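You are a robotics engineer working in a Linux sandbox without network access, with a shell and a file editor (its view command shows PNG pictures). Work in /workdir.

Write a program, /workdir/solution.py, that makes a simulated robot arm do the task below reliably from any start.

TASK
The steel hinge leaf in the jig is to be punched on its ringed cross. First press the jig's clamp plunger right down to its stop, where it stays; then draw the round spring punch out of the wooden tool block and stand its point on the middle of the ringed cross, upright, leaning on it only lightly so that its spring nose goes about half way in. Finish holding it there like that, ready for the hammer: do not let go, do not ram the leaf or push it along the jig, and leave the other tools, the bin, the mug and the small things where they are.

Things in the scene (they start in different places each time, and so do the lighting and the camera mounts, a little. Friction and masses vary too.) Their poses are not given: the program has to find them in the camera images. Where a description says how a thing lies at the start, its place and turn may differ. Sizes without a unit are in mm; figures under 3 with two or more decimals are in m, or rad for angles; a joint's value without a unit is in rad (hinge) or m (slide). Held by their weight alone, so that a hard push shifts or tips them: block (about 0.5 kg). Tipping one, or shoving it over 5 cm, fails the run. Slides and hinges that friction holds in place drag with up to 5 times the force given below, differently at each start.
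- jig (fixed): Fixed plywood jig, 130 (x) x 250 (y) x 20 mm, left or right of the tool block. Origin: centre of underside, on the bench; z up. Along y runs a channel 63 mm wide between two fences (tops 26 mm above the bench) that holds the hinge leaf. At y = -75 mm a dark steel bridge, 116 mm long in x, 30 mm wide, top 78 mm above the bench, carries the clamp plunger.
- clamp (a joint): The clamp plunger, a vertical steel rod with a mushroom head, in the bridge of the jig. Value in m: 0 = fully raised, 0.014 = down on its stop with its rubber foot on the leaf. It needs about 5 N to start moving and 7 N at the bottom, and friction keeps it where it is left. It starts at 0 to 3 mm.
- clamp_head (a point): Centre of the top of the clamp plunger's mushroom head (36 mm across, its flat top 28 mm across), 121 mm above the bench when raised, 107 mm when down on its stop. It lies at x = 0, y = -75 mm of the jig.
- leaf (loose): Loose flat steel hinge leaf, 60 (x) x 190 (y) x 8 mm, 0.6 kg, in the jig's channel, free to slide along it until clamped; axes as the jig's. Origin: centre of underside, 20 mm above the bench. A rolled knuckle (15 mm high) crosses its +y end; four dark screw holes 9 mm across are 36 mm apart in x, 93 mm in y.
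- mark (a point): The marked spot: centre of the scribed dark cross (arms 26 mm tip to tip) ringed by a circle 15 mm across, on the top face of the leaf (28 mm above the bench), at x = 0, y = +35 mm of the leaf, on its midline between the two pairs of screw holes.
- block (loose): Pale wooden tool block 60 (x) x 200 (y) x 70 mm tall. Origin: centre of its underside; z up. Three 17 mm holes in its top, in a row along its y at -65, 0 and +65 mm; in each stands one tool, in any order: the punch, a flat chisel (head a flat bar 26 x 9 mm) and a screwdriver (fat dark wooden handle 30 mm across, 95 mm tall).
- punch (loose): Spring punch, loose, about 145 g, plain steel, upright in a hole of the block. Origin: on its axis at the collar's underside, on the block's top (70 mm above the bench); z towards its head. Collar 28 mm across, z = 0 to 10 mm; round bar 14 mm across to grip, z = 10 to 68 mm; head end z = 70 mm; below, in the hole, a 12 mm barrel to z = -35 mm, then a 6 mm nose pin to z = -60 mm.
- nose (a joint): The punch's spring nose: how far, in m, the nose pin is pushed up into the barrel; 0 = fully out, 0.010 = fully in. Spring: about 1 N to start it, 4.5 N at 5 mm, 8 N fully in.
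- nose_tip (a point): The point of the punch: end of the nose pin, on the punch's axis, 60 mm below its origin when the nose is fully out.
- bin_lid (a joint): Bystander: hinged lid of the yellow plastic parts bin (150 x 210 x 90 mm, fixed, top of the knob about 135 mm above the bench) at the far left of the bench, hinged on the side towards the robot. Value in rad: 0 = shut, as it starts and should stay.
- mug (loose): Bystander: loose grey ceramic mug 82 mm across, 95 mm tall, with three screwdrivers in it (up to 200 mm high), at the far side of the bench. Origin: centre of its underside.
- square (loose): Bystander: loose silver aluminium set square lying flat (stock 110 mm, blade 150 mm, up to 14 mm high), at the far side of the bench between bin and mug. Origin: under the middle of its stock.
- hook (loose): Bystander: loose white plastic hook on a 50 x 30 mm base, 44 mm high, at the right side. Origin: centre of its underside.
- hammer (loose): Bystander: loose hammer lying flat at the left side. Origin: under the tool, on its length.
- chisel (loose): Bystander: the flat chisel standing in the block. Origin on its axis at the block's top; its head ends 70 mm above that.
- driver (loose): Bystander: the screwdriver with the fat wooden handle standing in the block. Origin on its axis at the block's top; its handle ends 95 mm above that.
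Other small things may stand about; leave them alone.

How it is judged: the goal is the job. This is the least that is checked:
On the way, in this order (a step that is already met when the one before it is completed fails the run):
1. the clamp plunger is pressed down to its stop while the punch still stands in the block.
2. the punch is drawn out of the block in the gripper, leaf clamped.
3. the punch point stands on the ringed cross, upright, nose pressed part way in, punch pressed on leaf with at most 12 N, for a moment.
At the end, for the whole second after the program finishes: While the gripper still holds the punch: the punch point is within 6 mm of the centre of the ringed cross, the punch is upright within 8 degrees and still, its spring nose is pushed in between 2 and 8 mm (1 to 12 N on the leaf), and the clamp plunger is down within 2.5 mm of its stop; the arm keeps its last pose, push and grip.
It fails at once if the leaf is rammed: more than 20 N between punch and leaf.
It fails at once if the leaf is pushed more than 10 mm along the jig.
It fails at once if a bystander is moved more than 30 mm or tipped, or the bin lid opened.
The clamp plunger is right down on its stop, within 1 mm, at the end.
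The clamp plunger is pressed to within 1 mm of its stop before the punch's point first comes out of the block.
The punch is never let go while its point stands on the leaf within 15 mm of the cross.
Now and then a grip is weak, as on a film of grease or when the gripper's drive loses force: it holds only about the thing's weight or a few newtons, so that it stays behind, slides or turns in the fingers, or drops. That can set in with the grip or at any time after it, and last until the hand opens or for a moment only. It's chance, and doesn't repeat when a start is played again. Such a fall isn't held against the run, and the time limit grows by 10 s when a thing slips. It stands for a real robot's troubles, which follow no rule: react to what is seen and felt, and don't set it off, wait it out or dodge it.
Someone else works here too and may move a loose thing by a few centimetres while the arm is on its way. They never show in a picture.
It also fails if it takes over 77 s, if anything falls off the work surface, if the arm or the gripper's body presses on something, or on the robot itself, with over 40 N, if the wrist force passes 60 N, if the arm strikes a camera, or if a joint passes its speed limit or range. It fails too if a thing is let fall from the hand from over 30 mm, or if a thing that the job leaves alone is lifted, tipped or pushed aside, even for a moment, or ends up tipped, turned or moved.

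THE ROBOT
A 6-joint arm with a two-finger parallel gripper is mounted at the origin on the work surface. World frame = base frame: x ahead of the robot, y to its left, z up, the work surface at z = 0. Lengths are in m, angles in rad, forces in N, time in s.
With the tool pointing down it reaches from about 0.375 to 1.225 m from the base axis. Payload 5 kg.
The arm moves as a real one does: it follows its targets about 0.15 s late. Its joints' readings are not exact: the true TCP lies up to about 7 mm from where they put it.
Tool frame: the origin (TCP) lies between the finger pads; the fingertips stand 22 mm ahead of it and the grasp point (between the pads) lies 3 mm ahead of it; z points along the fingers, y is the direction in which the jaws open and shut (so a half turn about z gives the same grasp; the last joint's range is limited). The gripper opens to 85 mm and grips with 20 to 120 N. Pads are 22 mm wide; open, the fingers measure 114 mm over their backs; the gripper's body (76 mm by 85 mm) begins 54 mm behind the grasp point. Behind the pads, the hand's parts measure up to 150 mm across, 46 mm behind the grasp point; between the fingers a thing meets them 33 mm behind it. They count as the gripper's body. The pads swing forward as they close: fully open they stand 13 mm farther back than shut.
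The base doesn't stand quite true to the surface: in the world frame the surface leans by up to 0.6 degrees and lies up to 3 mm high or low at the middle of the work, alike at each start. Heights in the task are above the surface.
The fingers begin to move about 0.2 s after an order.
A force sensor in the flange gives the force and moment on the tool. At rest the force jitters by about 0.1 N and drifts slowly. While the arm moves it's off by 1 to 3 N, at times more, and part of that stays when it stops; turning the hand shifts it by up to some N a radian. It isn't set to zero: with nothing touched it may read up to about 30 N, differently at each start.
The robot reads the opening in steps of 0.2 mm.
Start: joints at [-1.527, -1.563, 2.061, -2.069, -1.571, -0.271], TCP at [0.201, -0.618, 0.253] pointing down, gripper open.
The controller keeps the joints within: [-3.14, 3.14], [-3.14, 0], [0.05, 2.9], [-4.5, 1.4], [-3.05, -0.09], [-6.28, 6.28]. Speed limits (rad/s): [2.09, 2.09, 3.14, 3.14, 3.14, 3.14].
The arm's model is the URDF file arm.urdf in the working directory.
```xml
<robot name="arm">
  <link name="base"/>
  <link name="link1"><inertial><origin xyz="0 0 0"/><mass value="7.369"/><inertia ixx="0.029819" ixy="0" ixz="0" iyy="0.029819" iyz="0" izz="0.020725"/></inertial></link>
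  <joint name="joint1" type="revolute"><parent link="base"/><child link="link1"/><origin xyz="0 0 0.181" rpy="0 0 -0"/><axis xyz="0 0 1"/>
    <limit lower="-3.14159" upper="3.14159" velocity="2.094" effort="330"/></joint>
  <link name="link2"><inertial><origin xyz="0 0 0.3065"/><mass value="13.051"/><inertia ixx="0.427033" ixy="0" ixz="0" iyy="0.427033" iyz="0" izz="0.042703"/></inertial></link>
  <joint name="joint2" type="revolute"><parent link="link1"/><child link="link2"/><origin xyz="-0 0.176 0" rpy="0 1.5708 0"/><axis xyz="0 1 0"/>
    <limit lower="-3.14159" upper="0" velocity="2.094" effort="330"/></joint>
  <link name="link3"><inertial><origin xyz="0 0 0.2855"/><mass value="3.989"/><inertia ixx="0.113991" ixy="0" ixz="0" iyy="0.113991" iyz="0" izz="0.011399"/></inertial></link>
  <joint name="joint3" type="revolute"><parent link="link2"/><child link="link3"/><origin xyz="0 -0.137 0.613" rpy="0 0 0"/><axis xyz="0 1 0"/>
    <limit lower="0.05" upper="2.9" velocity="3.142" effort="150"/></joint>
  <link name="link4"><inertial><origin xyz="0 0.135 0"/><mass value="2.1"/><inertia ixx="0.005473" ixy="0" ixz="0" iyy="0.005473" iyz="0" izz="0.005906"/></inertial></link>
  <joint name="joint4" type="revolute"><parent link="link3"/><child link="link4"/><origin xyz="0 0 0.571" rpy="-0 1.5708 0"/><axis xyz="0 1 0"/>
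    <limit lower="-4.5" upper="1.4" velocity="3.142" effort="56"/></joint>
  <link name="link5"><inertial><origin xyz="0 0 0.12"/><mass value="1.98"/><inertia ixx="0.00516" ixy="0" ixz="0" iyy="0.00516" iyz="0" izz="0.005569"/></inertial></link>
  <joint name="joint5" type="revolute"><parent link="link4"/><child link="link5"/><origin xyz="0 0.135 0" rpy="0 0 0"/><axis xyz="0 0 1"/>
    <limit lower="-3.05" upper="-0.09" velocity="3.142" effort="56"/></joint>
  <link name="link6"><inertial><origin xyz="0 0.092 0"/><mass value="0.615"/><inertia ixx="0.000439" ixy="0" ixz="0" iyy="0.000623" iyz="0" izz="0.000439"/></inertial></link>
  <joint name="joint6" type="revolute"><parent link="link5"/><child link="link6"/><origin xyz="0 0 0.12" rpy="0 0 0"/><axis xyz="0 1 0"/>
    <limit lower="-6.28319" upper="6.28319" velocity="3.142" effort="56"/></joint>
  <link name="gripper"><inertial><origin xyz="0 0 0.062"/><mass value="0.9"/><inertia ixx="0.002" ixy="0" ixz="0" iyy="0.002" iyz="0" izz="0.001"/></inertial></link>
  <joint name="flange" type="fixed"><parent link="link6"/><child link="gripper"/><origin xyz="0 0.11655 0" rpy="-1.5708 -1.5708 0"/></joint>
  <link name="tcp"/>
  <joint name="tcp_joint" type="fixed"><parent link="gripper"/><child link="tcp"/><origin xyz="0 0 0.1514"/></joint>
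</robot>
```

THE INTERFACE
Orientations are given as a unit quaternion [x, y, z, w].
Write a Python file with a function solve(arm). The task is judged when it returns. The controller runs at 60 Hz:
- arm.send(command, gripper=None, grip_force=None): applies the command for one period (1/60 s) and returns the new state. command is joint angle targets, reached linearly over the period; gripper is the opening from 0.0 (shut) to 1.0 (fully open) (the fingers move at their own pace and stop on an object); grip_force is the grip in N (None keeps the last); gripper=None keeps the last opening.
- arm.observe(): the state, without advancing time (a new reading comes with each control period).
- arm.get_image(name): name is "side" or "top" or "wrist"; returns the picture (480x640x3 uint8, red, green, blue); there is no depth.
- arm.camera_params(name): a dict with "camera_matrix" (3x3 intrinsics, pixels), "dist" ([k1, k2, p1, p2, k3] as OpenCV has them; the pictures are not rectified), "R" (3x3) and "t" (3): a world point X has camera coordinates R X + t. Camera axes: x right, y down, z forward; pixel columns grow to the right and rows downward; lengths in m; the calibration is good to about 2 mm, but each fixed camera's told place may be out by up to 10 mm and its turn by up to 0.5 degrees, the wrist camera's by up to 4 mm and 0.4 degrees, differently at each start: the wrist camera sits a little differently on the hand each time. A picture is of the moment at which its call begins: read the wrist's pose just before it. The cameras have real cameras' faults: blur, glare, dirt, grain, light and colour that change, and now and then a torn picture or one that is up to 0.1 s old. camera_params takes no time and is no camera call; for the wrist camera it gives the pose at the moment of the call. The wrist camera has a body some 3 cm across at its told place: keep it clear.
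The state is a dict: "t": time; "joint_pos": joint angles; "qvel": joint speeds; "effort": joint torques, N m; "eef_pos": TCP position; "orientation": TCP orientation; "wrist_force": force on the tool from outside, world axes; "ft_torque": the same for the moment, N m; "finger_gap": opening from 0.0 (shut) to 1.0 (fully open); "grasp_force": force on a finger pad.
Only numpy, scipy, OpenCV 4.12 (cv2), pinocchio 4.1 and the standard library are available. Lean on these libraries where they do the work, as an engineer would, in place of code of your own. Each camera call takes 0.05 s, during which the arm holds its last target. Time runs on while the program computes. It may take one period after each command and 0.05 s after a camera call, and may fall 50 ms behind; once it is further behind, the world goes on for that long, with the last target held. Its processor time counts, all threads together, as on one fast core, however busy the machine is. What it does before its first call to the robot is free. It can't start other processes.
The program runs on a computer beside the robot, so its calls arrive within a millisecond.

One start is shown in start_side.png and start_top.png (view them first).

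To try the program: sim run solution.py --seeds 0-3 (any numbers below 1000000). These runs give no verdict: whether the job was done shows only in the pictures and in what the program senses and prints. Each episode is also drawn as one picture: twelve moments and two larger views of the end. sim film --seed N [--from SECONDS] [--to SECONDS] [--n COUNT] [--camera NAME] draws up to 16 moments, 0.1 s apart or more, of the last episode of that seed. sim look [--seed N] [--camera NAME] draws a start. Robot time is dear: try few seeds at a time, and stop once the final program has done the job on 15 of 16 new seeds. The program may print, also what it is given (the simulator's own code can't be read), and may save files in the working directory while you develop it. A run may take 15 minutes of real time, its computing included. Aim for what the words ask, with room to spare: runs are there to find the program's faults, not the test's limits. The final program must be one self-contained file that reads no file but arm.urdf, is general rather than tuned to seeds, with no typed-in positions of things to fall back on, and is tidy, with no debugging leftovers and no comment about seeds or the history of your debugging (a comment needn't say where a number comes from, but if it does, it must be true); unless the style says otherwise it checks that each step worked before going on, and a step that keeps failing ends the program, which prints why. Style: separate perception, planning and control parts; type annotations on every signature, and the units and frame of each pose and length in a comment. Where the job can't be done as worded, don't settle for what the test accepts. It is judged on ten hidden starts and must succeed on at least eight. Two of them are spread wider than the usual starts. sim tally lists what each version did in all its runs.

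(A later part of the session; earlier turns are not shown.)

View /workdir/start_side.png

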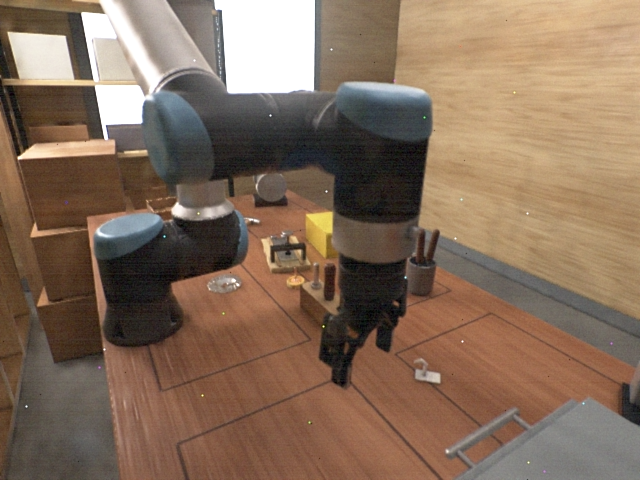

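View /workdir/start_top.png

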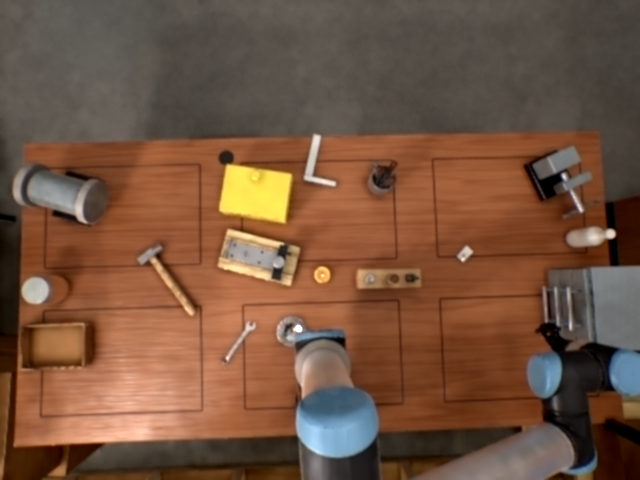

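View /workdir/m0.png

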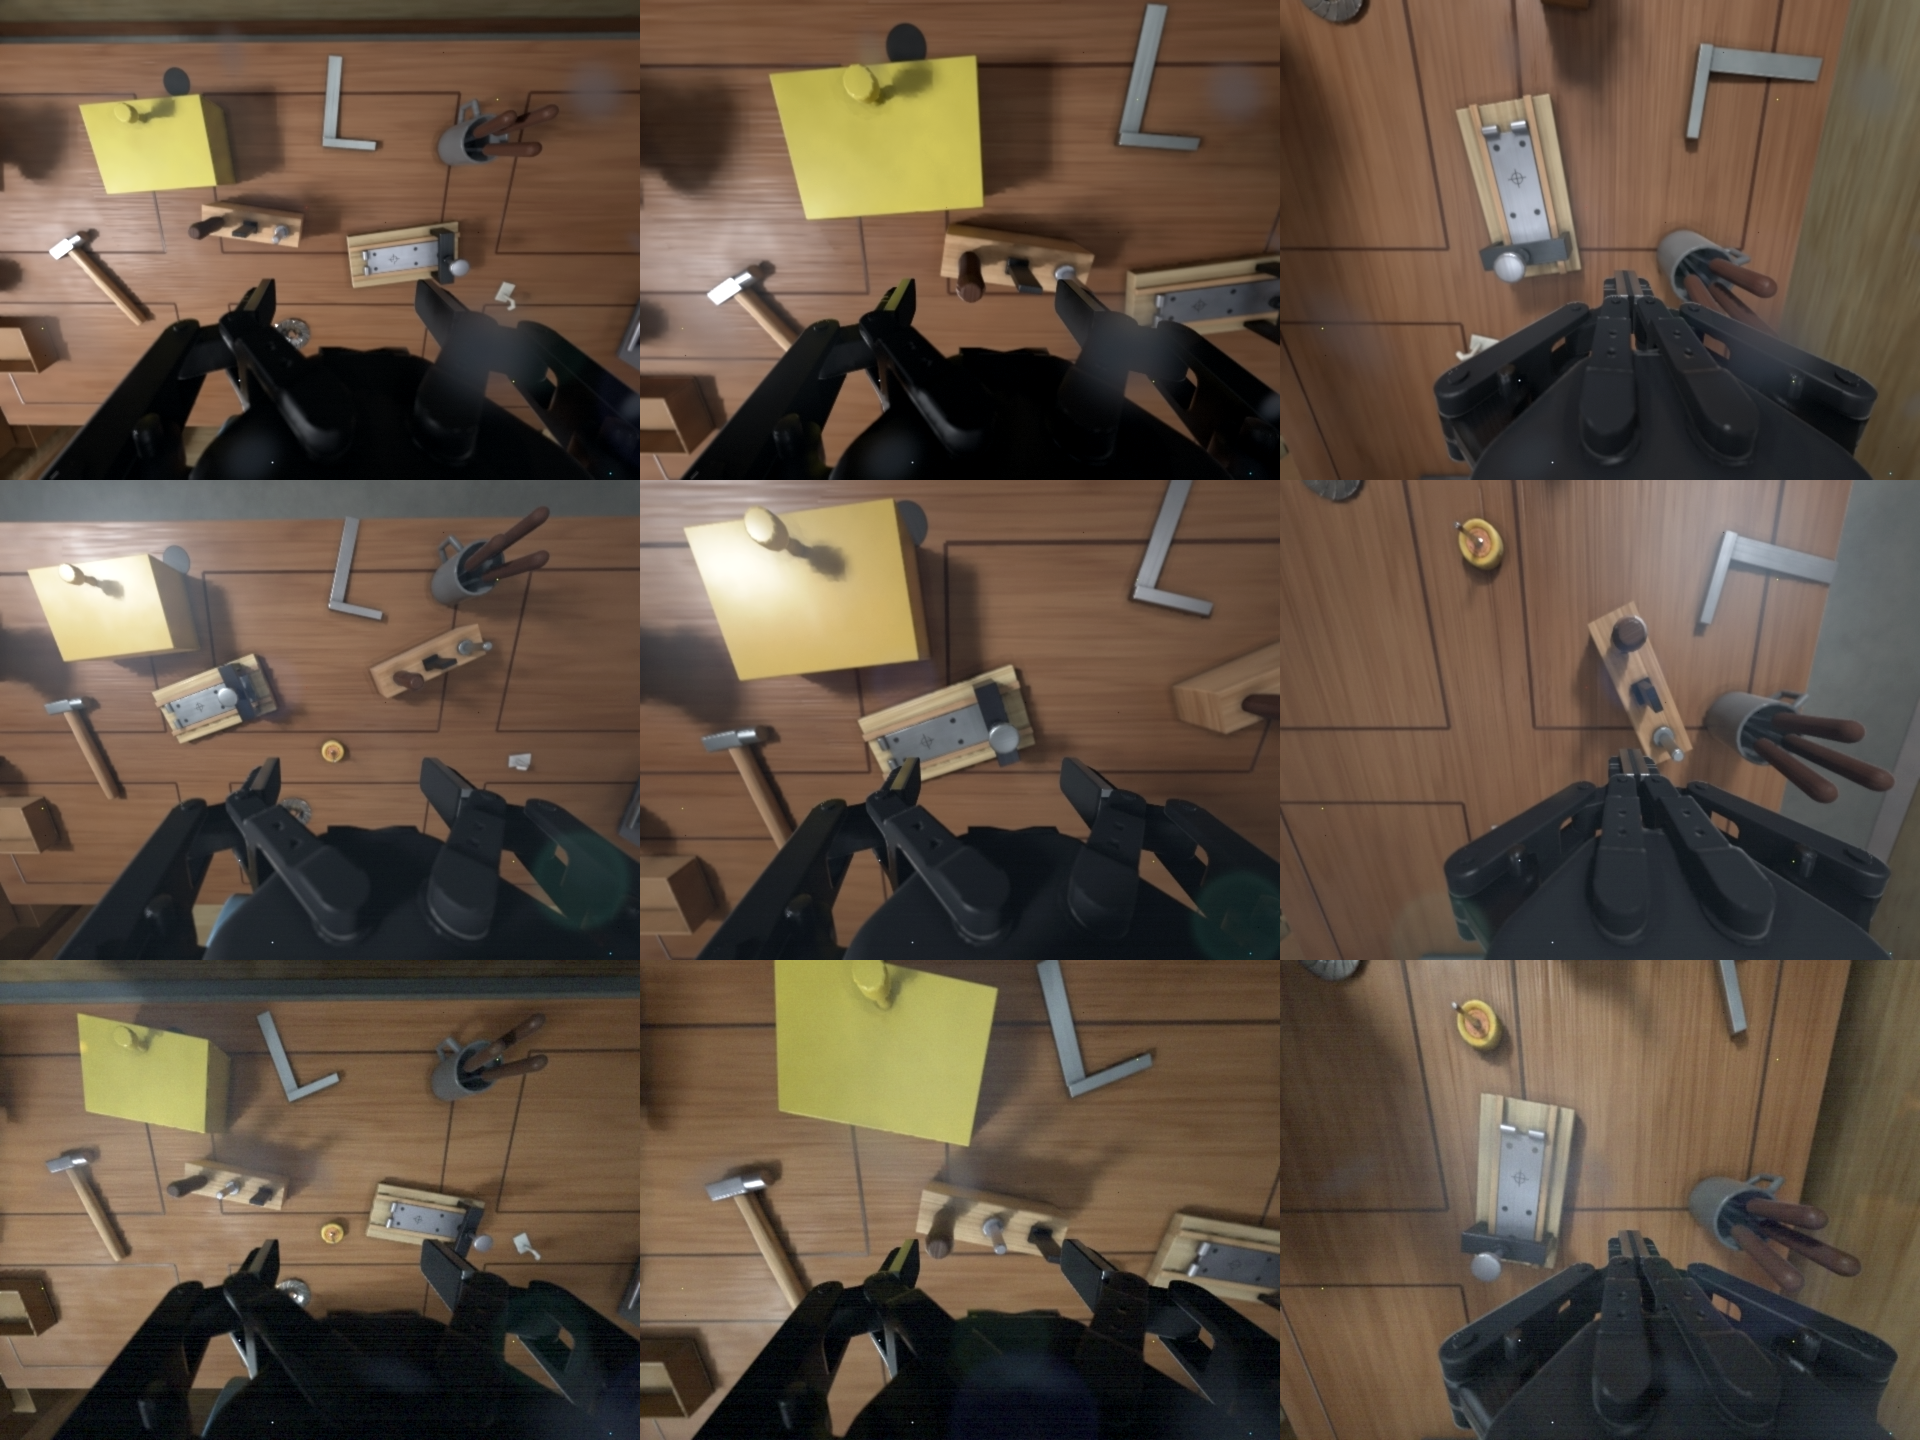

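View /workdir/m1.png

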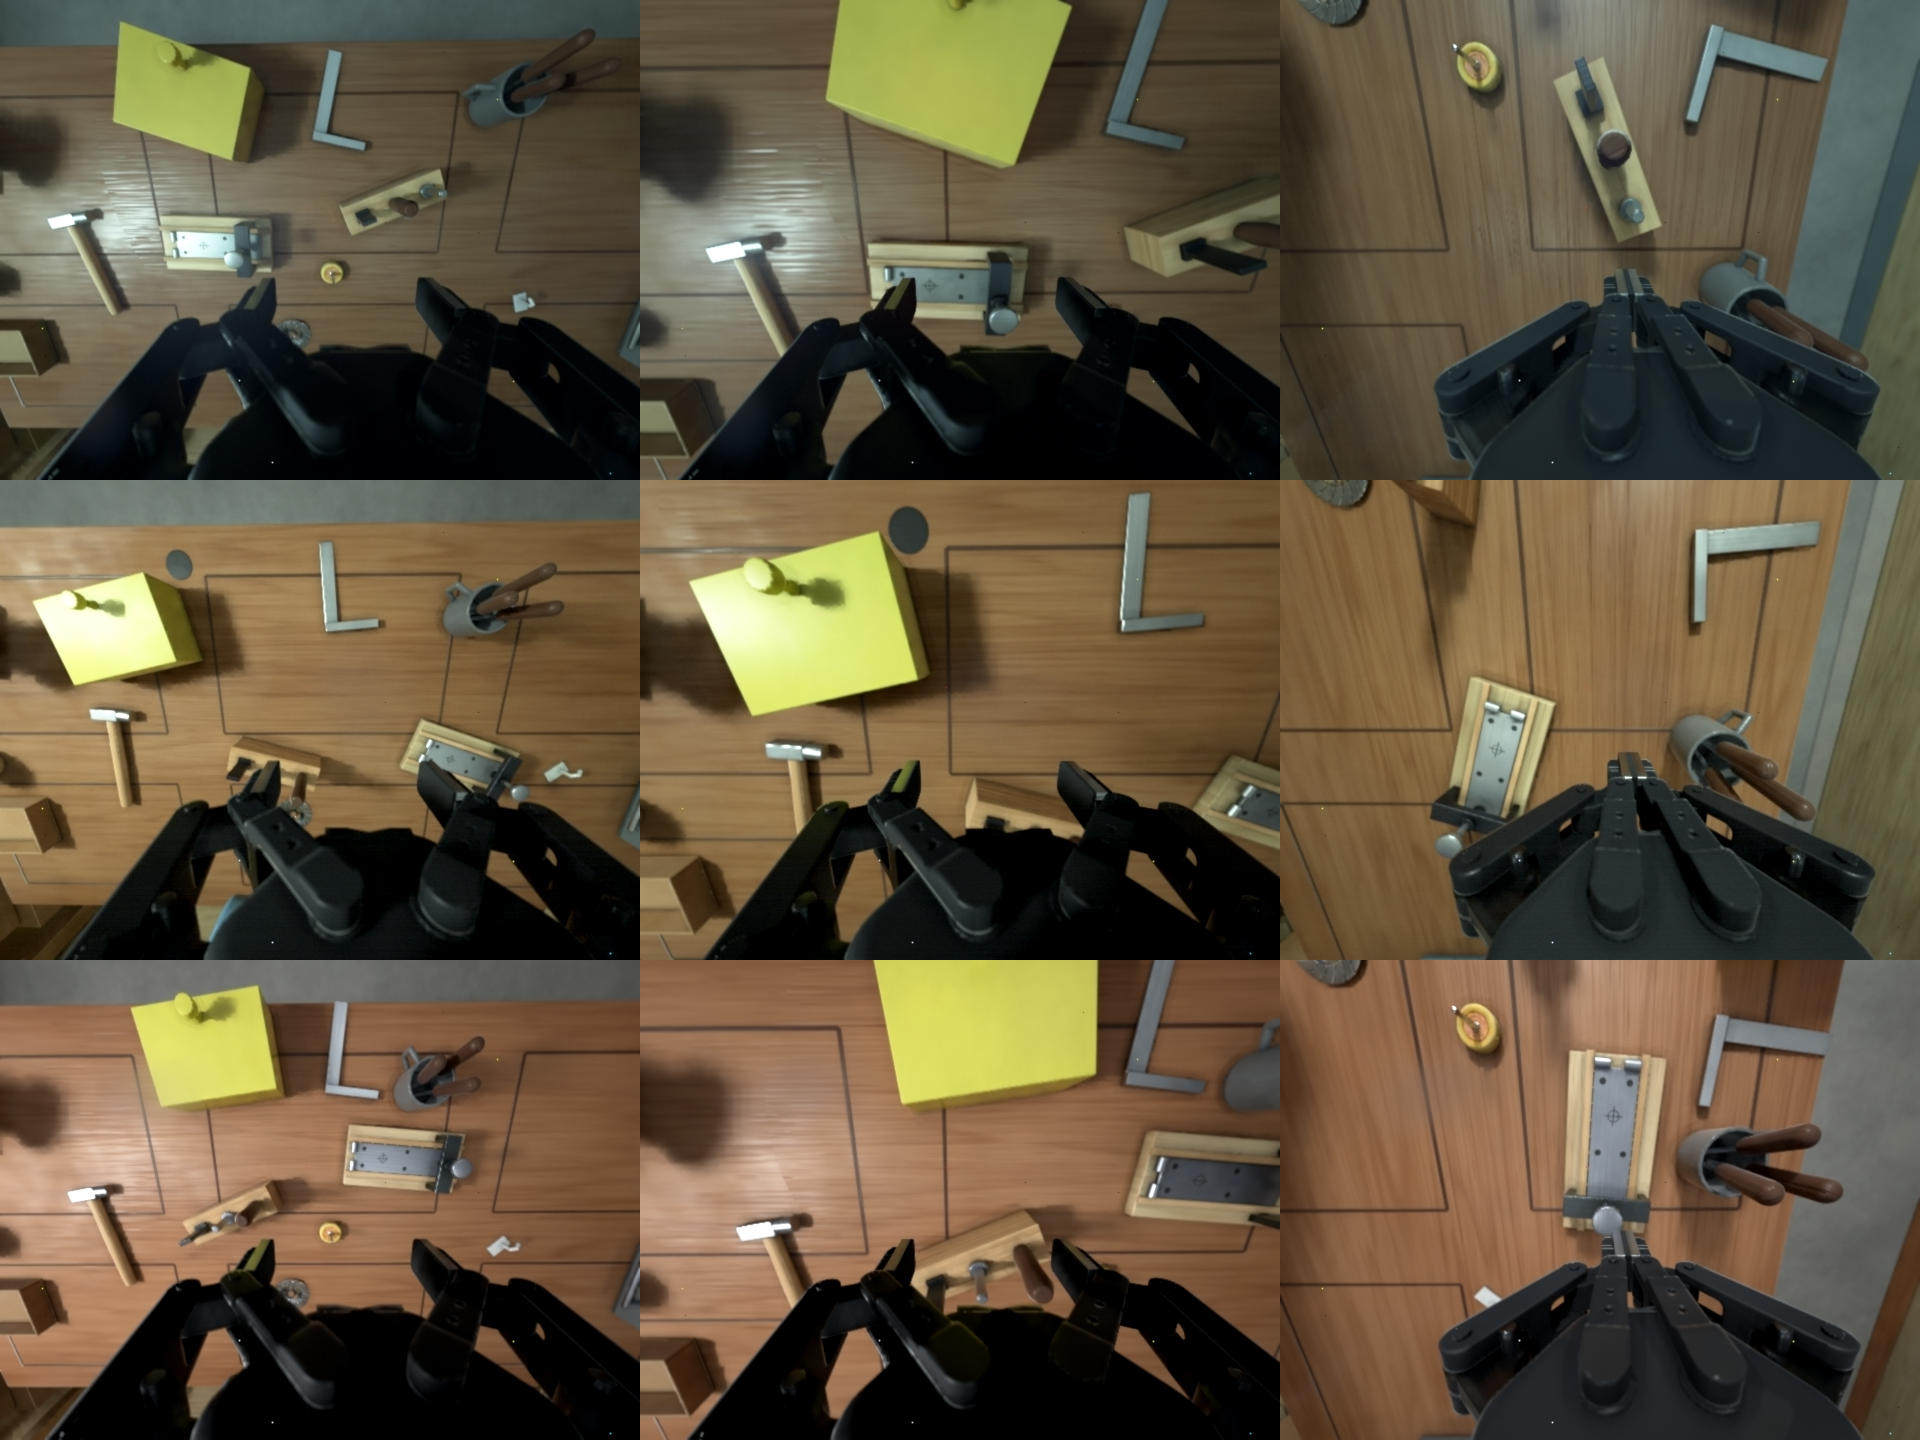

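```bash
cd /workdir; cat > dev/u.py <<'E'
import pickle,cv2,numpy as np
def ortho(c,img,z,x0,x1,y0,y1,res):
    xs=np.arange(x1,x0,-res); ys=np.arange(y1,y0,-res)
    X,Y=np.meshgrid(xs,ys,indexing='ij')
    P=np.stack([X,Y,np.full_like(X,z)],-1)@np.array(c['R']).T+c['t']
    uv=P@np.array(c['camera_matrix']).T; uv=(uv[...,:2]/uv[...,2:]).astype(np.float32)
    return cv2.remap(img,uv,None,cv2.INTER_CUBIC)
E
python -c "
import sys;sys.path.insert(0,'dev')
from u import *
rows=[]
for s in range(6,12):
    o,l=pickle.load(open(f'data/survey{s}.pkl','rb'))
    a=ortho(o[2][2],o[2][3],0.05,.4,1.0,-.5,.5,.002)
    L=np.log(a.astype(np.float32)+8)
    f=lambda x,k,b:cv2.cvtColor(np.clip(x*k+b,0,255).astype(np.uint8),cv2.COLOR_GRAY2RGB)
    rows.append(np.hstack([a,f(L[...,0]-L[...,2],220,50),f(L[...,1]-L[...,0],400,220)]))
cv2.imwrite('m0.png',np.vstack(rows)[...,::-1])
o,l=pickle.load(open(f'data/survey11.pkl','rb'))
a=o[5][3][30:300,260:420]
cv2.imwrite('m1.png',cv2.resize(a,None,fx=4,fy=4,interpolation=cv2.INTER_CUBIC)[...,::-1])
for x in l[::8][:45]: print(round(x['t'],2),x['wrist_force'].round(2),np.abs(x['qvel']).max().round(2))
"
```

View /workdir/m0.png

View /workdir/m1.png

```text
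0.12 [ 3.55 17.03 10.14] 0.0
0.25 [ 2.99 16.79  9.75] 0.01
0.38 [ 2.37 16.38 10.21] 0.07
0.52 [ 2.03 16.18 10.59] 0.21
0.65 [ 1.69 15.47  9.2 ] 0.38
0.78 [ 1.99 15.2   8.48] 0.57
0.92 [ 1.64 15.97  9.26] 0.75
1.05 [ 3.61 14.08  9.32] 0.89
1.18 [ 3.78 13.98  9.96] 0.99
1.32 [ 4.88 13.75 11.44] 1.03
1.45 [ 4.72 13.5   9.61] 1.01
1.58 [ 5.71 14.16  9.68] 0.93
1.72 [ 4.73 14.42 10.52] 0.81
1.85 [ 4.71 14.53 10.14] 0.64
1.98 [ 4.16 15.56 10.4 ] 0.45
2.12 [ 5.08 14.33  8.93] 0.27
2.25 [ 4.86 13.95  9.71] 0.12
2.38 [ 4.44 13.38 10.14] 0.03
2.52 [ 4.9  13.06  9.84] 0.0
2.65 [ 5.32 13.05  9.94] 0.0
2.78 [ 5.08 13.27  9.75] 0.0
2.97 [ 4.94 12.92 10.08] 0.0
3.1 [ 4.46 12.35 10.77] 0.07
3.23 [ 4.57 11.77 10.93] 0.21
3.37 [ 5.31 12.15 10.27] 0.36
3.5 [ 4.78 12.51 10.4 ] 0.48
3.63 [ 6.23 12.93  9.74] 0.53
3.77 [ 6.12 13.43 11.1 ] 0.5
3.9 [ 5.09 14.12  9.32] 0.38
4.03 [ 4.71 14.67  8.28] 0.22
4.17 [ 4.36 14.33  9.98] 0.08
4.3 [ 4.73 13.86 10.18] 0.02
4.43 [ 5.08 13.05  9.85] 0.0
4.57 [ 4.62 13.33  9.81] 0.0
4.75 [ 5.   13.08 10.02] 0.0
4.88 [ 4.73 13.49  9.9 ] 0.1
5.02 [ 4.74 13.45  9.78] 0.54
5.15 [ 4.26 12.25  9.73] 1.18
5.28 [ 5.36 12.34 10.05] 1.77
5.42 [ 7.59 13.12  8.96] 2.13
5.55 [ 6.9  12.94  9.32] 2.15
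5.68 [ 8.38 13.13  9.82] 1.82
5.82 [ 8.59 13.87  9.59] 1.25
5.95 [ 9.54 14.45  9.74] 0.6
6.08 [ 9.01 14.61  9.67] 0.15
```

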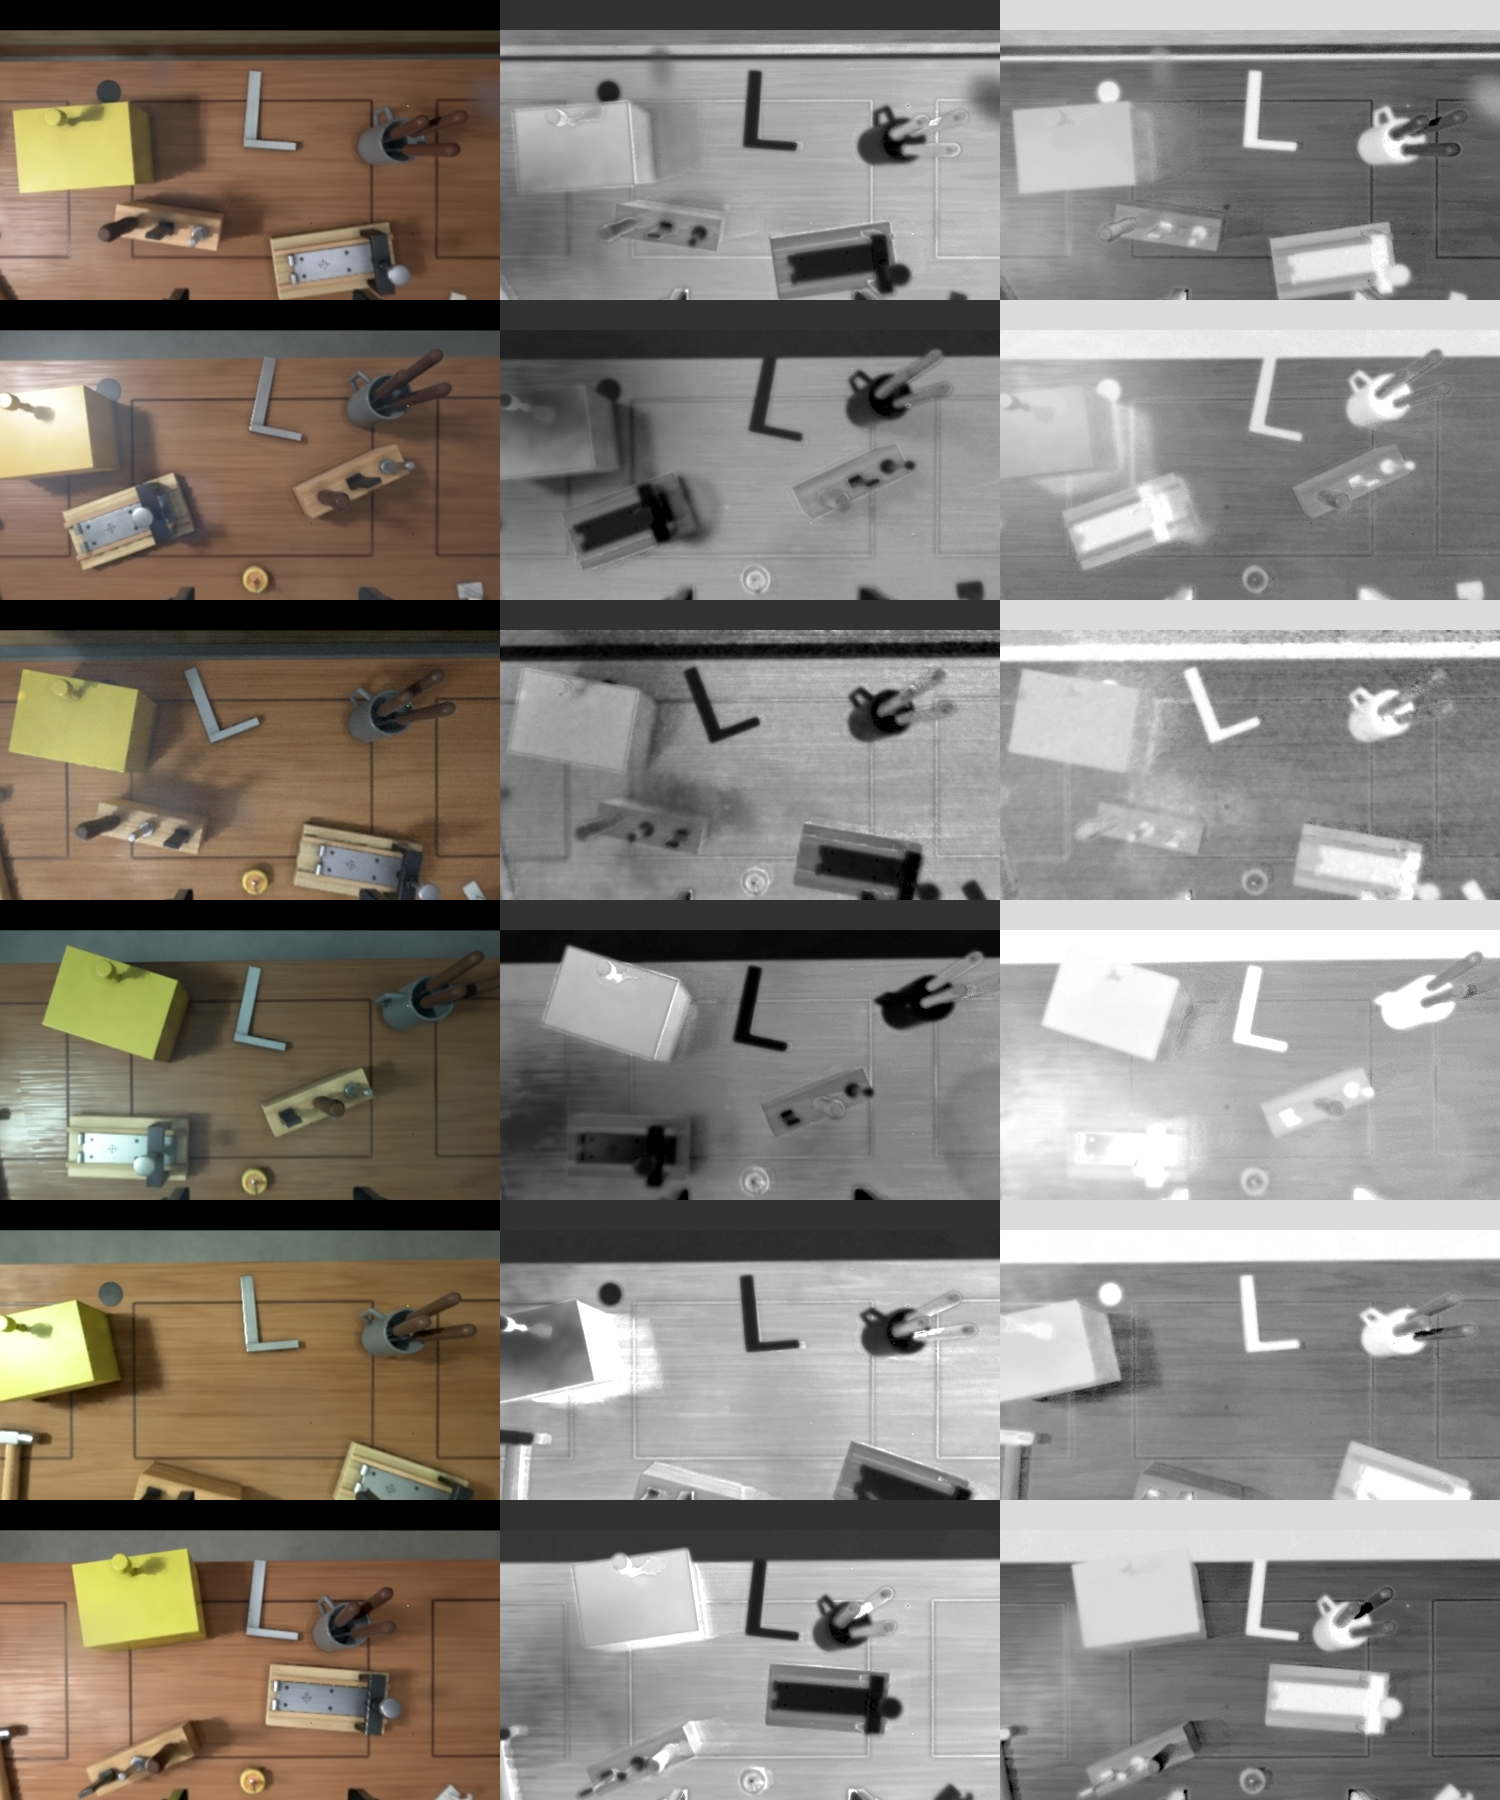

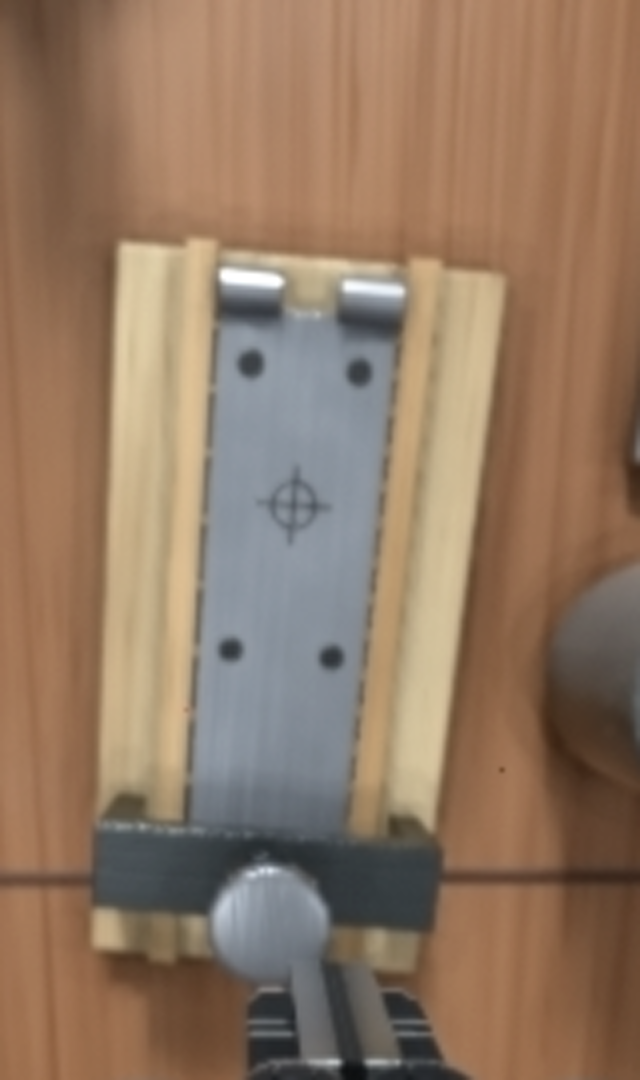

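```bash
cd /workdir; cat > dev/per.py <<'E'
from __future__ import annotations
from dataclasses import dataclass, field
from functools import cached_property
import cv2, numpy as np
from scipy.optimize import least_squares
from scipy.spatial.transform import Rotation
cv2.setNumThreads(1)
Array=np.ndarray
def pose(p,R=np.eye(3)):
    T=np.eye(4);T[:3,:3]=R;T[:3,3]=p;return T
def turn(yaw): return Rotation.from_euler('z',yaw).as_matrix()
def apply(T,P): return P@T[:3,:3].T+T[:3,3]
@dataclass
class View:
    image:Array; K:Array; tool:Array; mount:Array
    @property
    def camera(self): return self.tool@self.mount
    def project(self,P):
        h=apply(np.linalg.inv(self.camera),P)@self.K.T
        return h[...,:2]/h[...,2:]
    @cached_property
    def log(self): return np.log(self.image.astype(np.float32)+12)
    def warp(self,plane,half,res,layer):
        nx,ny=(int(round(h/res)) for h in half)
        G=np.array([[res,0,-nx*res],[0,res,-ny*res],[0,0,0],[0,0,1]])
        H=self.K@(np.linalg.inv(self.camera)@plane)[:3]@G
        return cv2.warpPerspective(layer,H,(2*nx+1,2*ny+1),flags=cv2.INTER_LINEAR|cv2.WARP_INVERSE_MAP,borderMode=cv2.BORDER_REPLICATE)
def mk(rec):
    n,s,c,img=rec
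    T=pose(s['eef_pos'],Rotation.from_quat(s['orientation']).as_matrix())
    C=np.linalg.inv(pose(c['t'],np.array(c['R'])))
    return View(img,np.array(c['camera_matrix']),T,np.linalg.inv(T)@C)
def grid(half,res,yaw=0.):
    nx,ny=(int(round(h/res)) for h in half)
    u,v=np.meshgrid(np.arange(-nx,nx+1)*res,np.arange(-ny,ny+1)*res)
    c,s=np.cos(yaw),np.sin(yaw)
    return c*u+s*v,-s*u+c*v
def edge_field(log,soft):
    gx=cv2.Sobel(log,cv2.CV_32F,1,0,scale=1/8);gy=cv2.Sobel(log,cv2.CV_32F,0,1,scale=1/8)
    one=np.ones((1,3),np.float32)/3
    xx,yy,xy=(cv2.transform(a,one) for a in (gx*gx,gy*gy,gx*gy))
    n=xx+yy+soft**2
    return (xx-yy)/n,2*xy/n
def corr(a,k): return cv2.filter2D(a,-1,k.astype(np.float32),borderType=cv2.BORDER_CONSTANT)
def peaks(maps,yaws,plane,res,count,apart):
    best=np.max(maps,0);arg=np.argmax(maps,0);out=[]
    for _ in range(count):
        _,v,_,(i,j)=cv2.minMaxLoc(best)
        p=apply(plane,np.array([(i-best.shape[1]//2)*res,(j-best.shape[0]//2)*res,0]))
        out.append((v,pose(p,plane[:3,:3]@turn(yaws[arg[j,i]]))))
        cv2.circle(best,(i,j),int(apart/res),-9,-1)
    return out
def leaf_candidates(view,centre,half):
    res=.004;plane=pose([*centre,.028])
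    L=view.warp(plane,half,res,cv2.GaussianBlur(view.log,(0,0),.8));warm=L[...,0]-L[...,2]
    yaws=np.arange(-90,90,7.5)*np.pi/180;maps=[]
    level=np.median(warm)
    for yaw in yaws:
        x,y=grid((.085,.085),res,yaw)
        parts=[(abs(x)<.026)&(abs(y)<.06),(abs(x-.047)<.012)&(abs(y)<.06),(abs(x+.047)<.012)&(abs(y)<.06)]
        m=[corr(warm,k/k.sum()) for k in parts]
        sd=np.sqrt(np.maximum(corr(warm**2,parts[0]/parts[0].sum())-m[0]**2,0))
        maps.append((np.minimum(m[1],m[2])-m[0]-sd)/max(level,.2))
    return peaks(maps,yaws,plane,res,3,.08)
def block_candidates(view,centre,half,res=.003):
    plane=pose([*centre,.07])
    L=view.warp(plane,half,res,cv2.GaussianBlur(view.log,(0,0),.6))
    c2,s2=edge_field(L,.025)
    tone=L[...,0]
    yaws=np.arange(-90,90,4)*np.pi/180;maps=[]
    x,y=grid((.03,.03),res);r=np.hypot(x,y)
    disc=r<.011;ring=(r>.018)&(r<.028)
    spot=np.linalg.norm(corr(L,disc/disc.sum()-ring/ring.sum()),axis=2);spot=spot/(spot+.3)
    for yaw in yaws:
        x,y=grid((.108,.108),res,yaw)
        side=np.exp(-.5*((abs(x)-.03)/(.6*res))**2)*(abs(y)<.098)
        end=np.exp(-.5*((abs(y)-.1)/(.6*res))**2)*(abs(x)<.028)
        k=.65*side/side.sum()-.35*end/end.sum()
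        e=corr(c2*np.float32(np.cos(2*yaw))+s2*np.float32(np.sin(2*yaw)),k)
        d=np.array([-np.sin(yaw),np.cos(yaw)])*.065/res
        sh=[cv2.warpAffine(spot,np.array([[1,0,s*d[0]],[0,1,s*d[1]]]),spot.shape[::-1]) for s in(-1,1)]
        maps.append(e+.5*np.cbrt(spot*sh[0]*sh[1]))
    return peaks(maps,yaws,plane,res,3,.06)
E
cat > dev/t1.py <<'E'
import sys,pickle,time;sys.path.insert(0,'dev')
from per import *
rows=[]
for s in range(6,12):
    o,l=pickle.load(open(f'data/survey{s}.pkl','rb'));v=mk(o[2]);im=v.image.copy()
    for f,h,col in((leaf_candidates,(.03,.06),(0,255,0)),(block_candidates,(.03,.1),(0,255,255))):
        t=time.time();c=f(v,(.58,0),(.3,.55));print(s,f.__name__,round(time.time()-t,2),[(round(a,2),T[:2,3].round(3).tolist()) for a,T in c])
        for k,(a,T) in enumerate(c[:2]):
            P=np.array([[1,1,0],[1,-1,0],[-1,-1,0],[-1,1,0]])*[*h,0]
            cv2.polylines(im,[v.project(apply(T,P)).round().astype(np.int32)],True,col if k==0 else (255,0,0),1)
    rows.append(im[:340])
cv2.imwrite('m0.png',np.vstack([np.hstack(rows[i:i+2]) for i in(0,2,4)])[...,::-1])
# hole geometry
o,l=pickle.load(open(f'data/survey11.pkl','rb'));v=mk(o[5])
px=np.array([[250,363],[358,372],[230,649],[331,657],[294,505]])/4+[260-.375,30-.375]
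C=v.camera;d=np.c_[px,np.ones(5)]@np.linalg.inv(v.K).T@C[:3,:3].T
P=C[:3,3]+d*((.028-C[2,3])/d[:,2])[:,None];print(np.linalg.norm(P[:2].mean(0)-P[4]),np.linalg.norm(P[2:4].mean(0)-P[4]),np.linalg.norm(P[0]-P[1]))
E
python dev/t1.py
```

View /workdir/m0.png

```text
6 leaf_candidates 0.24 [(0.84, [0.468, -0.184]), (0.49, [0.46, -0.264]), (0.48, [0.328, -0.272])]
6 block_candidates 0.29 [(1.04, [0.55, 0.162]), (0.73, [0.487, -0.174]), (0.73, [0.409, 0.474])]
7 leaf_candidates 0.25 [(0.77, [0.544, 0.284]), (0.68, [0.344, -0.28]), (0.4, [0.34, 0.16])]
7 block_candidates 0.28 [(0.79, [0.466, 0.54]), (0.76, [0.637, -0.201]), (0.67, [0.529, 0.24])]
8 leaf_candidates 0.23 [(0.75, [0.464, -0.212]), (0.64, [0.328, -0.292]), (0.44, [0.448, -0.292])]
8 block_candidates 0.3 [(0.89, [0.547, 0.195]), (0.82, [0.478, -0.189]), (0.76, [0.505, 0.537])]
9 leaf_candidates 0.26 [(1.16, [0.336, -0.272]), (0.88, [0.304, 0.204]), (0.75, [0.304, -0.348])]
9 block_candidates 0.26 [(1.04, [0.598, -0.132]), (0.86, [0.472, 0.54]), (0.69, [0.463, 0.465])]
10 leaf_candidates 0.26 [(0.62, [0.392, -0.356]), (0.48, [0.32, -0.292]), (0.27, [0.696, 0.496])]
10 block_candidates 0.35 [(0.81, [0.406, 0.123]), (0.76, [0.745, -0.312]), (0.76, [0.334, -0.474])]
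11 leaf_candidates 0.29 [(0.74, [0.6, -0.176]), (0.49, [0.604, -0.096]), (0.48, [0.336, -0.252])]
11 block_candidates 0.27 [(0.92, [0.484, 0.213]), (0.81, [0.604, -0.132]), (0.73, [0.757, -0.021])]
0.04355875571902102 0.05068777470147036 0.036401698364652554
```

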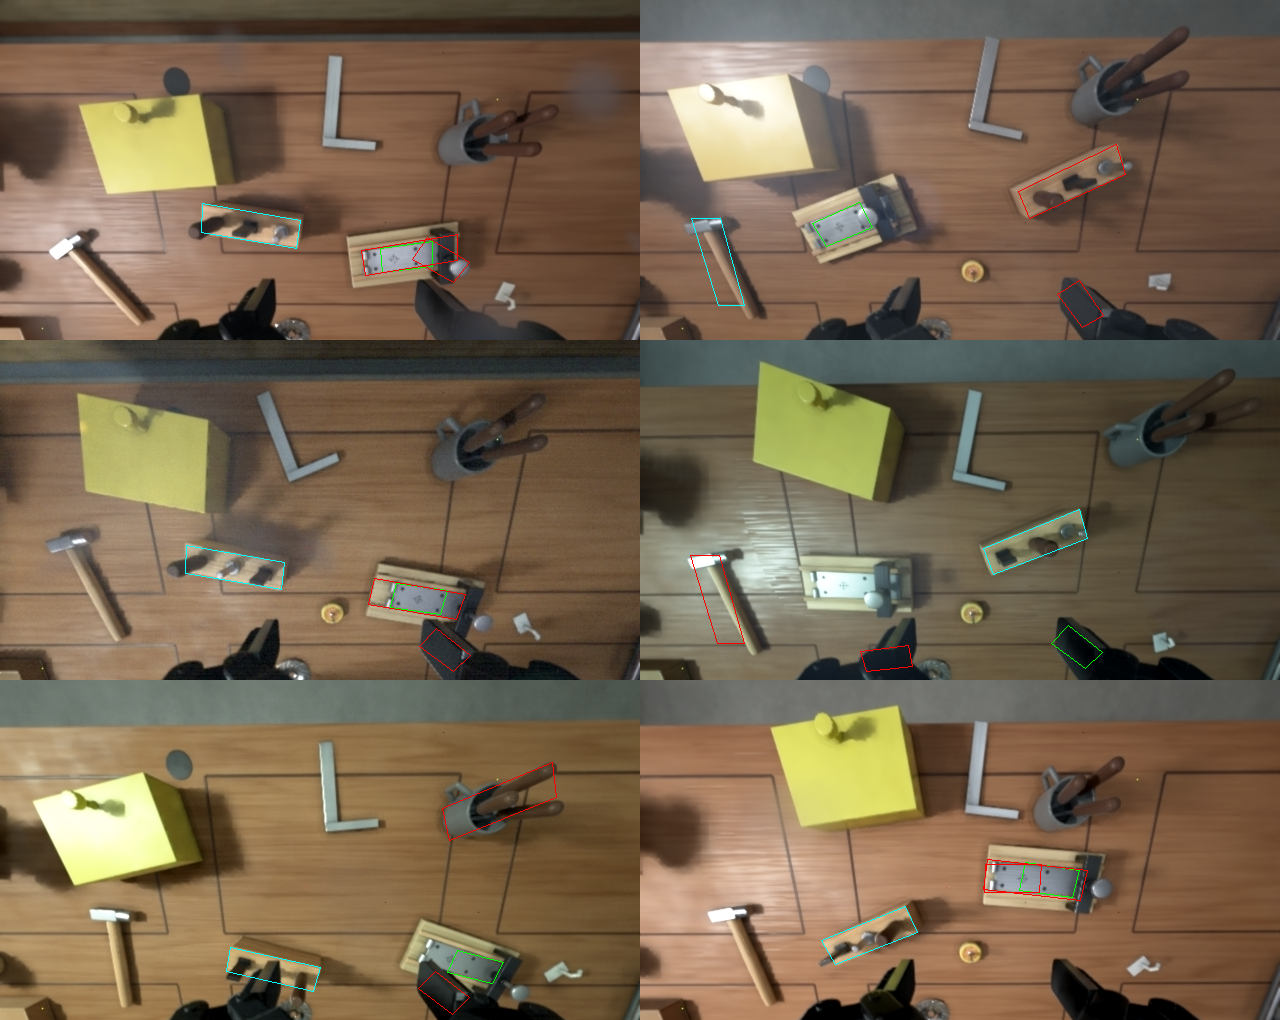

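```bash
cd /workdir; cat >> dev/per.py <<'E'

HOLES=np.array([[-.018,.043],[.018,.043],[-.018,-.05],[.018,-.05]])
def leaf_pattern(x,y):
    ink=np.zeros_like(x)
    for hx,hy in HOLES: ink[np.hypot(x-hx,y-hy)<.0045]=1
    r=np.hypot(x,y)
    ink[(abs(r-.0075)<.0006)|((r<.013)&(np.minimum(abs(x),abs(y))<.0006))]=1
    return -ink.astype(np.float32)
def leaf_template(res,blur):
    x,y=grid((.026,.06),res)
    o=(np.arange(5)-2)*res/5
    return cv2.GaussianBlur(np.mean([leaf_pattern(x+a,y+b) for a in o for b in o],0).astype(np.float32),(0,0),blur/res)
def detail(view,plane,half,res):
    g=view.warp(plane,half,res,view.log[...,1].copy())
    return np.clip(g-cv2.morphologyEx(cv2.GaussianBlur(g,(0,0),.0008/res),cv2.MORPH_CLOSE,np.ones((int(.016/res)|1,)*2)),-.6,1)
def match_leaf(view,guess,reach,yaws,res,both=False):
    t=leaf_template(res,.0012);best=(-1,None)
    for yaw in yaws:
        plane=guess@pose([0,0,0],turn(yaw))
        g=detail(view,plane,(.026+reach,.06+reach),res)
        for flip in (0,1)[:1+both]:
            m=cv2.matchTemplate(g,t[::-1].copy() if flip else t,cv2.TM_CCOEFF_NORMED)
            _,v,_,(i,j)=cv2.minMaxLoc(m)
            if v>best[0]: best=(v,plane@pose([(i-m.shape[1]//2)*res,(j-m.shape[0]//2)*res,0],turn(flip*np.pi)))
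    return best
E
cat > dev/t2.py <<'E'
import sys,pickle,time;sys.path.insert(0,'dev')
from per import *
for s in range(6,12):
    o,l=pickle.load(open(f'data/survey{s}.pkl','rb'));v=mk(o[2])
    for y in(-.2,.2):
        t=time.time();a,T=match_leaf(v,pose([.53,y,.028]),.22,np.radians(np.arange(-90,90,4)),.002,True)
        print(s,y,round(a,2),T[:2,3].round(3),np.degrees(np.arctan2(T[1,0],T[0,0])).round(),round(time.time()-t,2))
E
python dev/t2.py
```

```text
6 -0.2 0.78 [ 0.464 -0.161] -170.0 0.17
6 0.2 0.46 [0.553 0.249] 170.0 0.15
7 -0.2 0.44 [ 0.607 -0.149] 166.0 0.17
7 0.2 0.78 [0.543 0.285] -158.0 0.17
8 -0.2 0.85 [ 0.462 -0.218] 170.0 0.17
8 0.2 0.45 [0.528 0.129] -134.0 0.17
9 -0.2 0.48 [ 0.529 -0.042] -94.0 0.15
9 0.2 0.81 [0.497 0.281] 178.0 0.14
10 -0.2 0.83 [ 0.413 -0.294] -18.0 0.14
10 0.2 0.51 [0.425 0.255] -170.0 0.15
11 -0.2 0.8 [ 0.602 -0.125] 174.0 0.19
11 0.2 0.44 [0.335 0.293] -150.0 0.13
```

```bash
cd /workdir; sed -i 's/^HOLES=.*/HOLES=np.array([[-.018,.0465],[.018,.0465],[-.018,-.0465],[.018,-.0465]]);MARK=np.array([0,.0035])/; s/    r=np.hypot(x,y)$/    y=y-MARK[1];r=np.hypot(x,y)/; s/grid((.026,.06),res)/grid((.026,.054),res)/; s/(.026+reach,.06+reach)/(.026+reach,.054+reach)/' dev/per.py; python dev/t2.py
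cat > dev/p2.py <<'E'
import sys;sys.path.insert(0,'/workdir/dev')
from per import *
import pinocchio as pin,pickle,os
M=pin.buildModelFromUrdf('arm.urdf'); D=M.createData(); F=M.getFrameId('tcp')
def fk(q):
    pin.framesForwardKinematics(M,D,q); return D.oMf[F].copy()
def ik(p,R,q):
    q=q.copy()
    for _ in range(50):
        T=fk(q); e=np.r_[p-T.translation,pin.log3(R@T.rotation.T)]
        if np.linalg.norm(e)<1e-6:break
        J=pin.computeFrameJacobian(M,D,q,F,pin.LOCAL_WORLD_ALIGNED)
        d=np.linalg.solve(J,e); q+=d*min(1,0.3/np.abs(d).max())
    return q
def down(y): return turn(y)@np.diag([1,-1,-1.])
def solve(arm):
    q=np.array(arm.observe()['joint_pos']); out={}; log=[]
    def snap(k):
        s=arm.observe(); c=arm.camera_params('wrist'); ims=[arm.get_image('wrist') for _ in range(3)]
        a,b,d=ims
        out[k]=('wrist',s,c,np.maximum(np.minimum(a,b),np.minimum(np.maximum(a,b),d)),ims);return mk(out[k][:4])
    def go(p,y,T,g=None):
        nonlocal q
        q1=ik(np.array(p),down(y),q);n=int(T*60)
        for i in range(1,n+1):
            u=i/n; log.append(arm.send(q+(q1-q)*(10*u**3-15*u**4+6*u**5),gripper=g))
        q=q1
        for i in range(25): log.append(arm.send(q))
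    go((.45,-.17,.38),0,2,0);a=snap('s0');go((.45,.17,.38),0,1.3);b=snap('s1')
    sc,L=max([match_leaf(v,pose([.53,y,.028]),.22,np.radians(np.arange(-90,90,4)),.002,True) for v,y in((a,-.2),(b,.2))],key=lambda c:c[0])
    if L[1,1]<0: L=L@pose([0,0,0],turn(np.pi))
    yaw=np.arctan2(L[1,0],L[0,0]);print(sc,L[:3,3],yaw)
    c=[c for v,y in((a,-.2),(b,.2)) for c in block_candidates(v,(.53,y),(.22,.22)) if np.linalg.norm(c[1][:2,3]-L[:2,3])>.18]
    sc,B=max(c,key=lambda c:c[0]);by=np.arctan2(B[1,0],B[0,0]);print([round(x[0],2) for x in c],B[:3,3],by)
    p=apply(L,np.array([0,-.02,0]))
    go((*p[:2],.24),yaw,1.5);snap('j0')
    go((*p[:2],.24),yaw+1.571,1.3);snap('j1')
    go((*p[:2],.24),yaw+3.14,1.3);snap('j2')
    go((*p[:2],.24),yaw+1.571,1.3)
    go((*B[:2,3],.26),by+1.571,1.6,.55);snap('b0')
    go((*B[:2,3],.26),by,1.3);snap('b1')
    p=apply(B,np.array([0,-.06,0]));go((*p[:2],.24),by+1.571,1.3);snap('b2')
    pickle.dump((out,log,L,B),open('data/c_%d.pkl'%round(B[0,3]*1000+abs(B[1,3])*1e6),'wb'))
E
sim run dev/p2.py --seeds 0-5 | grep -v drawn; ls data
```

```text
6 -0.2 0.84 [ 0.464 -0.157] 10.0 0.15
6 0.2 0.47 [0.432 0.199] 130.0 0.14
7 -0.2 0.46 [ 0.608 -0.145] 166.0 0.14
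7 0.2 0.86 [0.541 0.288] 18.0 0.14
8 -0.2 0.9 [ 0.462 -0.214] -10.0 0.18
8 0.2 0.48 [0.33  0.292] -146.0 0.18
9 -0.2 0.48 [ 0.525 -0.041] -94.0 0.24
9 0.2 0.87 [0.497 0.285] -2.0 0.24
10 -0.2 0.86 [ 0.412 -0.298] -18.0 0.24
10 0.2 0.52 [0.424 0.259] -170.0 0.24
11 -0.2 0.86 [ 0.603 -0.121] -6.0 0.24
11 0.2 0.47 [0.392 0.25 ] 74.0 0.24
seed 0: ran (19.43 s, 0.28 s of it while the program computed)
  peaks (forces smoothed over 0.04 s; joint_speed as a share of its limit): {'wrist_N': 1.72, 'joint_speed': 0.74}
  printed:
    0.8262404799461365 [ 0.38639199 -0.2160231   0.028     ] -0.7330382858376184
    [0.93, 0.77, 0.75, 1.1, 0.83, 0.77] [0.548 0.176 0.07 ] -0.17453292519943292
seed 1: ran (19.5 s, 0.35 s of it while the program computed)
  peaks (forces smoothed over 0.04 s; joint_speed as a share of its limit): {'wrist_N': 1.7, 'joint_speed': 0.75}
  printed:
    0.9112403988838196 [0.5397401  0.24969035 0.028     ] -0.03490658503988659
    [1.05, 0.87, 0.81, 0.83, 0.74] [ 0.443 -0.131  0.07 ] -0.3839724354387525
seed 2: ran (19.47 s, 0.33 s of it while the program computed)
  peaks (forces smoothed over 0.04 s; joint_speed as a share of its limit): {'wrist_N': 1.69, 'joint_speed': 0.74}
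  printed:
    0.8756850361824036 [ 0.51736268 -0.15974707  0.028     ] -0.24434609527920612
    [0.88, 0.82, 0.82, 1.08, 0.81, 0.77] [0.521 0.251 0.07 ] -0.24434609527920612
seed 3: ran (19.61 s, 0.46 s of it while the program computed)
  peaks (forces smoothed over 0.04 s; joint_speed as a share of its limit): {'wrist_N': 1.69, 'joint_speed': 0.75}
  printed:
    0.8882706761360168 [0.42575151 0.31171505 0.028     ] 0.1047197551196598
    [1.07, 0.91, 0.83, 0.81, 0.8] [ 0.434 -0.137  0.07 ] -0.17453292519943292
seed 4: ran (19.57 s, 0.42 s of it while the program computed)
  peaks (forces smoothed over 0.04 s; joint_speed as a share of its limit): {'wrist_N': 1.7, 'joint_speed': 0.75}
  printed:
    0.9128278493881226 [ 0.51732868 -0.18491897  0.028     ] -0.4537856055185257
    [0.87, 0.82, 0.8, 1.06, 0.89, 0.81] [0.527 0.161 0.07 ] -0.3839724354387525
seed 5: ran (19.62 s, 0.47 s of it while the program computed)
  peaks (forces smoothed over 0.04 s; joint_speed as a share of its limit): {'wrist_N': 1.69, 'joint_speed': 0.73}
  printed:
    0.8707924485206604 [0.48739986 0.15822407 0.028     ] -0.1047197551196598
    [1.03, 0.86, 0.85, 0.83] [ 0.596 -0.233  0.07 ] -0.24434609527920612
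6 run
c_131443.pkl
c_137434.pkl
c_161527.pkl
c_176548.pkl
c_233596.pkl
c_251521.pkl
survey10.pkl
survey11.pkl
survey6.pkl
survey7.pkl
survey8.pkl
survey9.pkl
```

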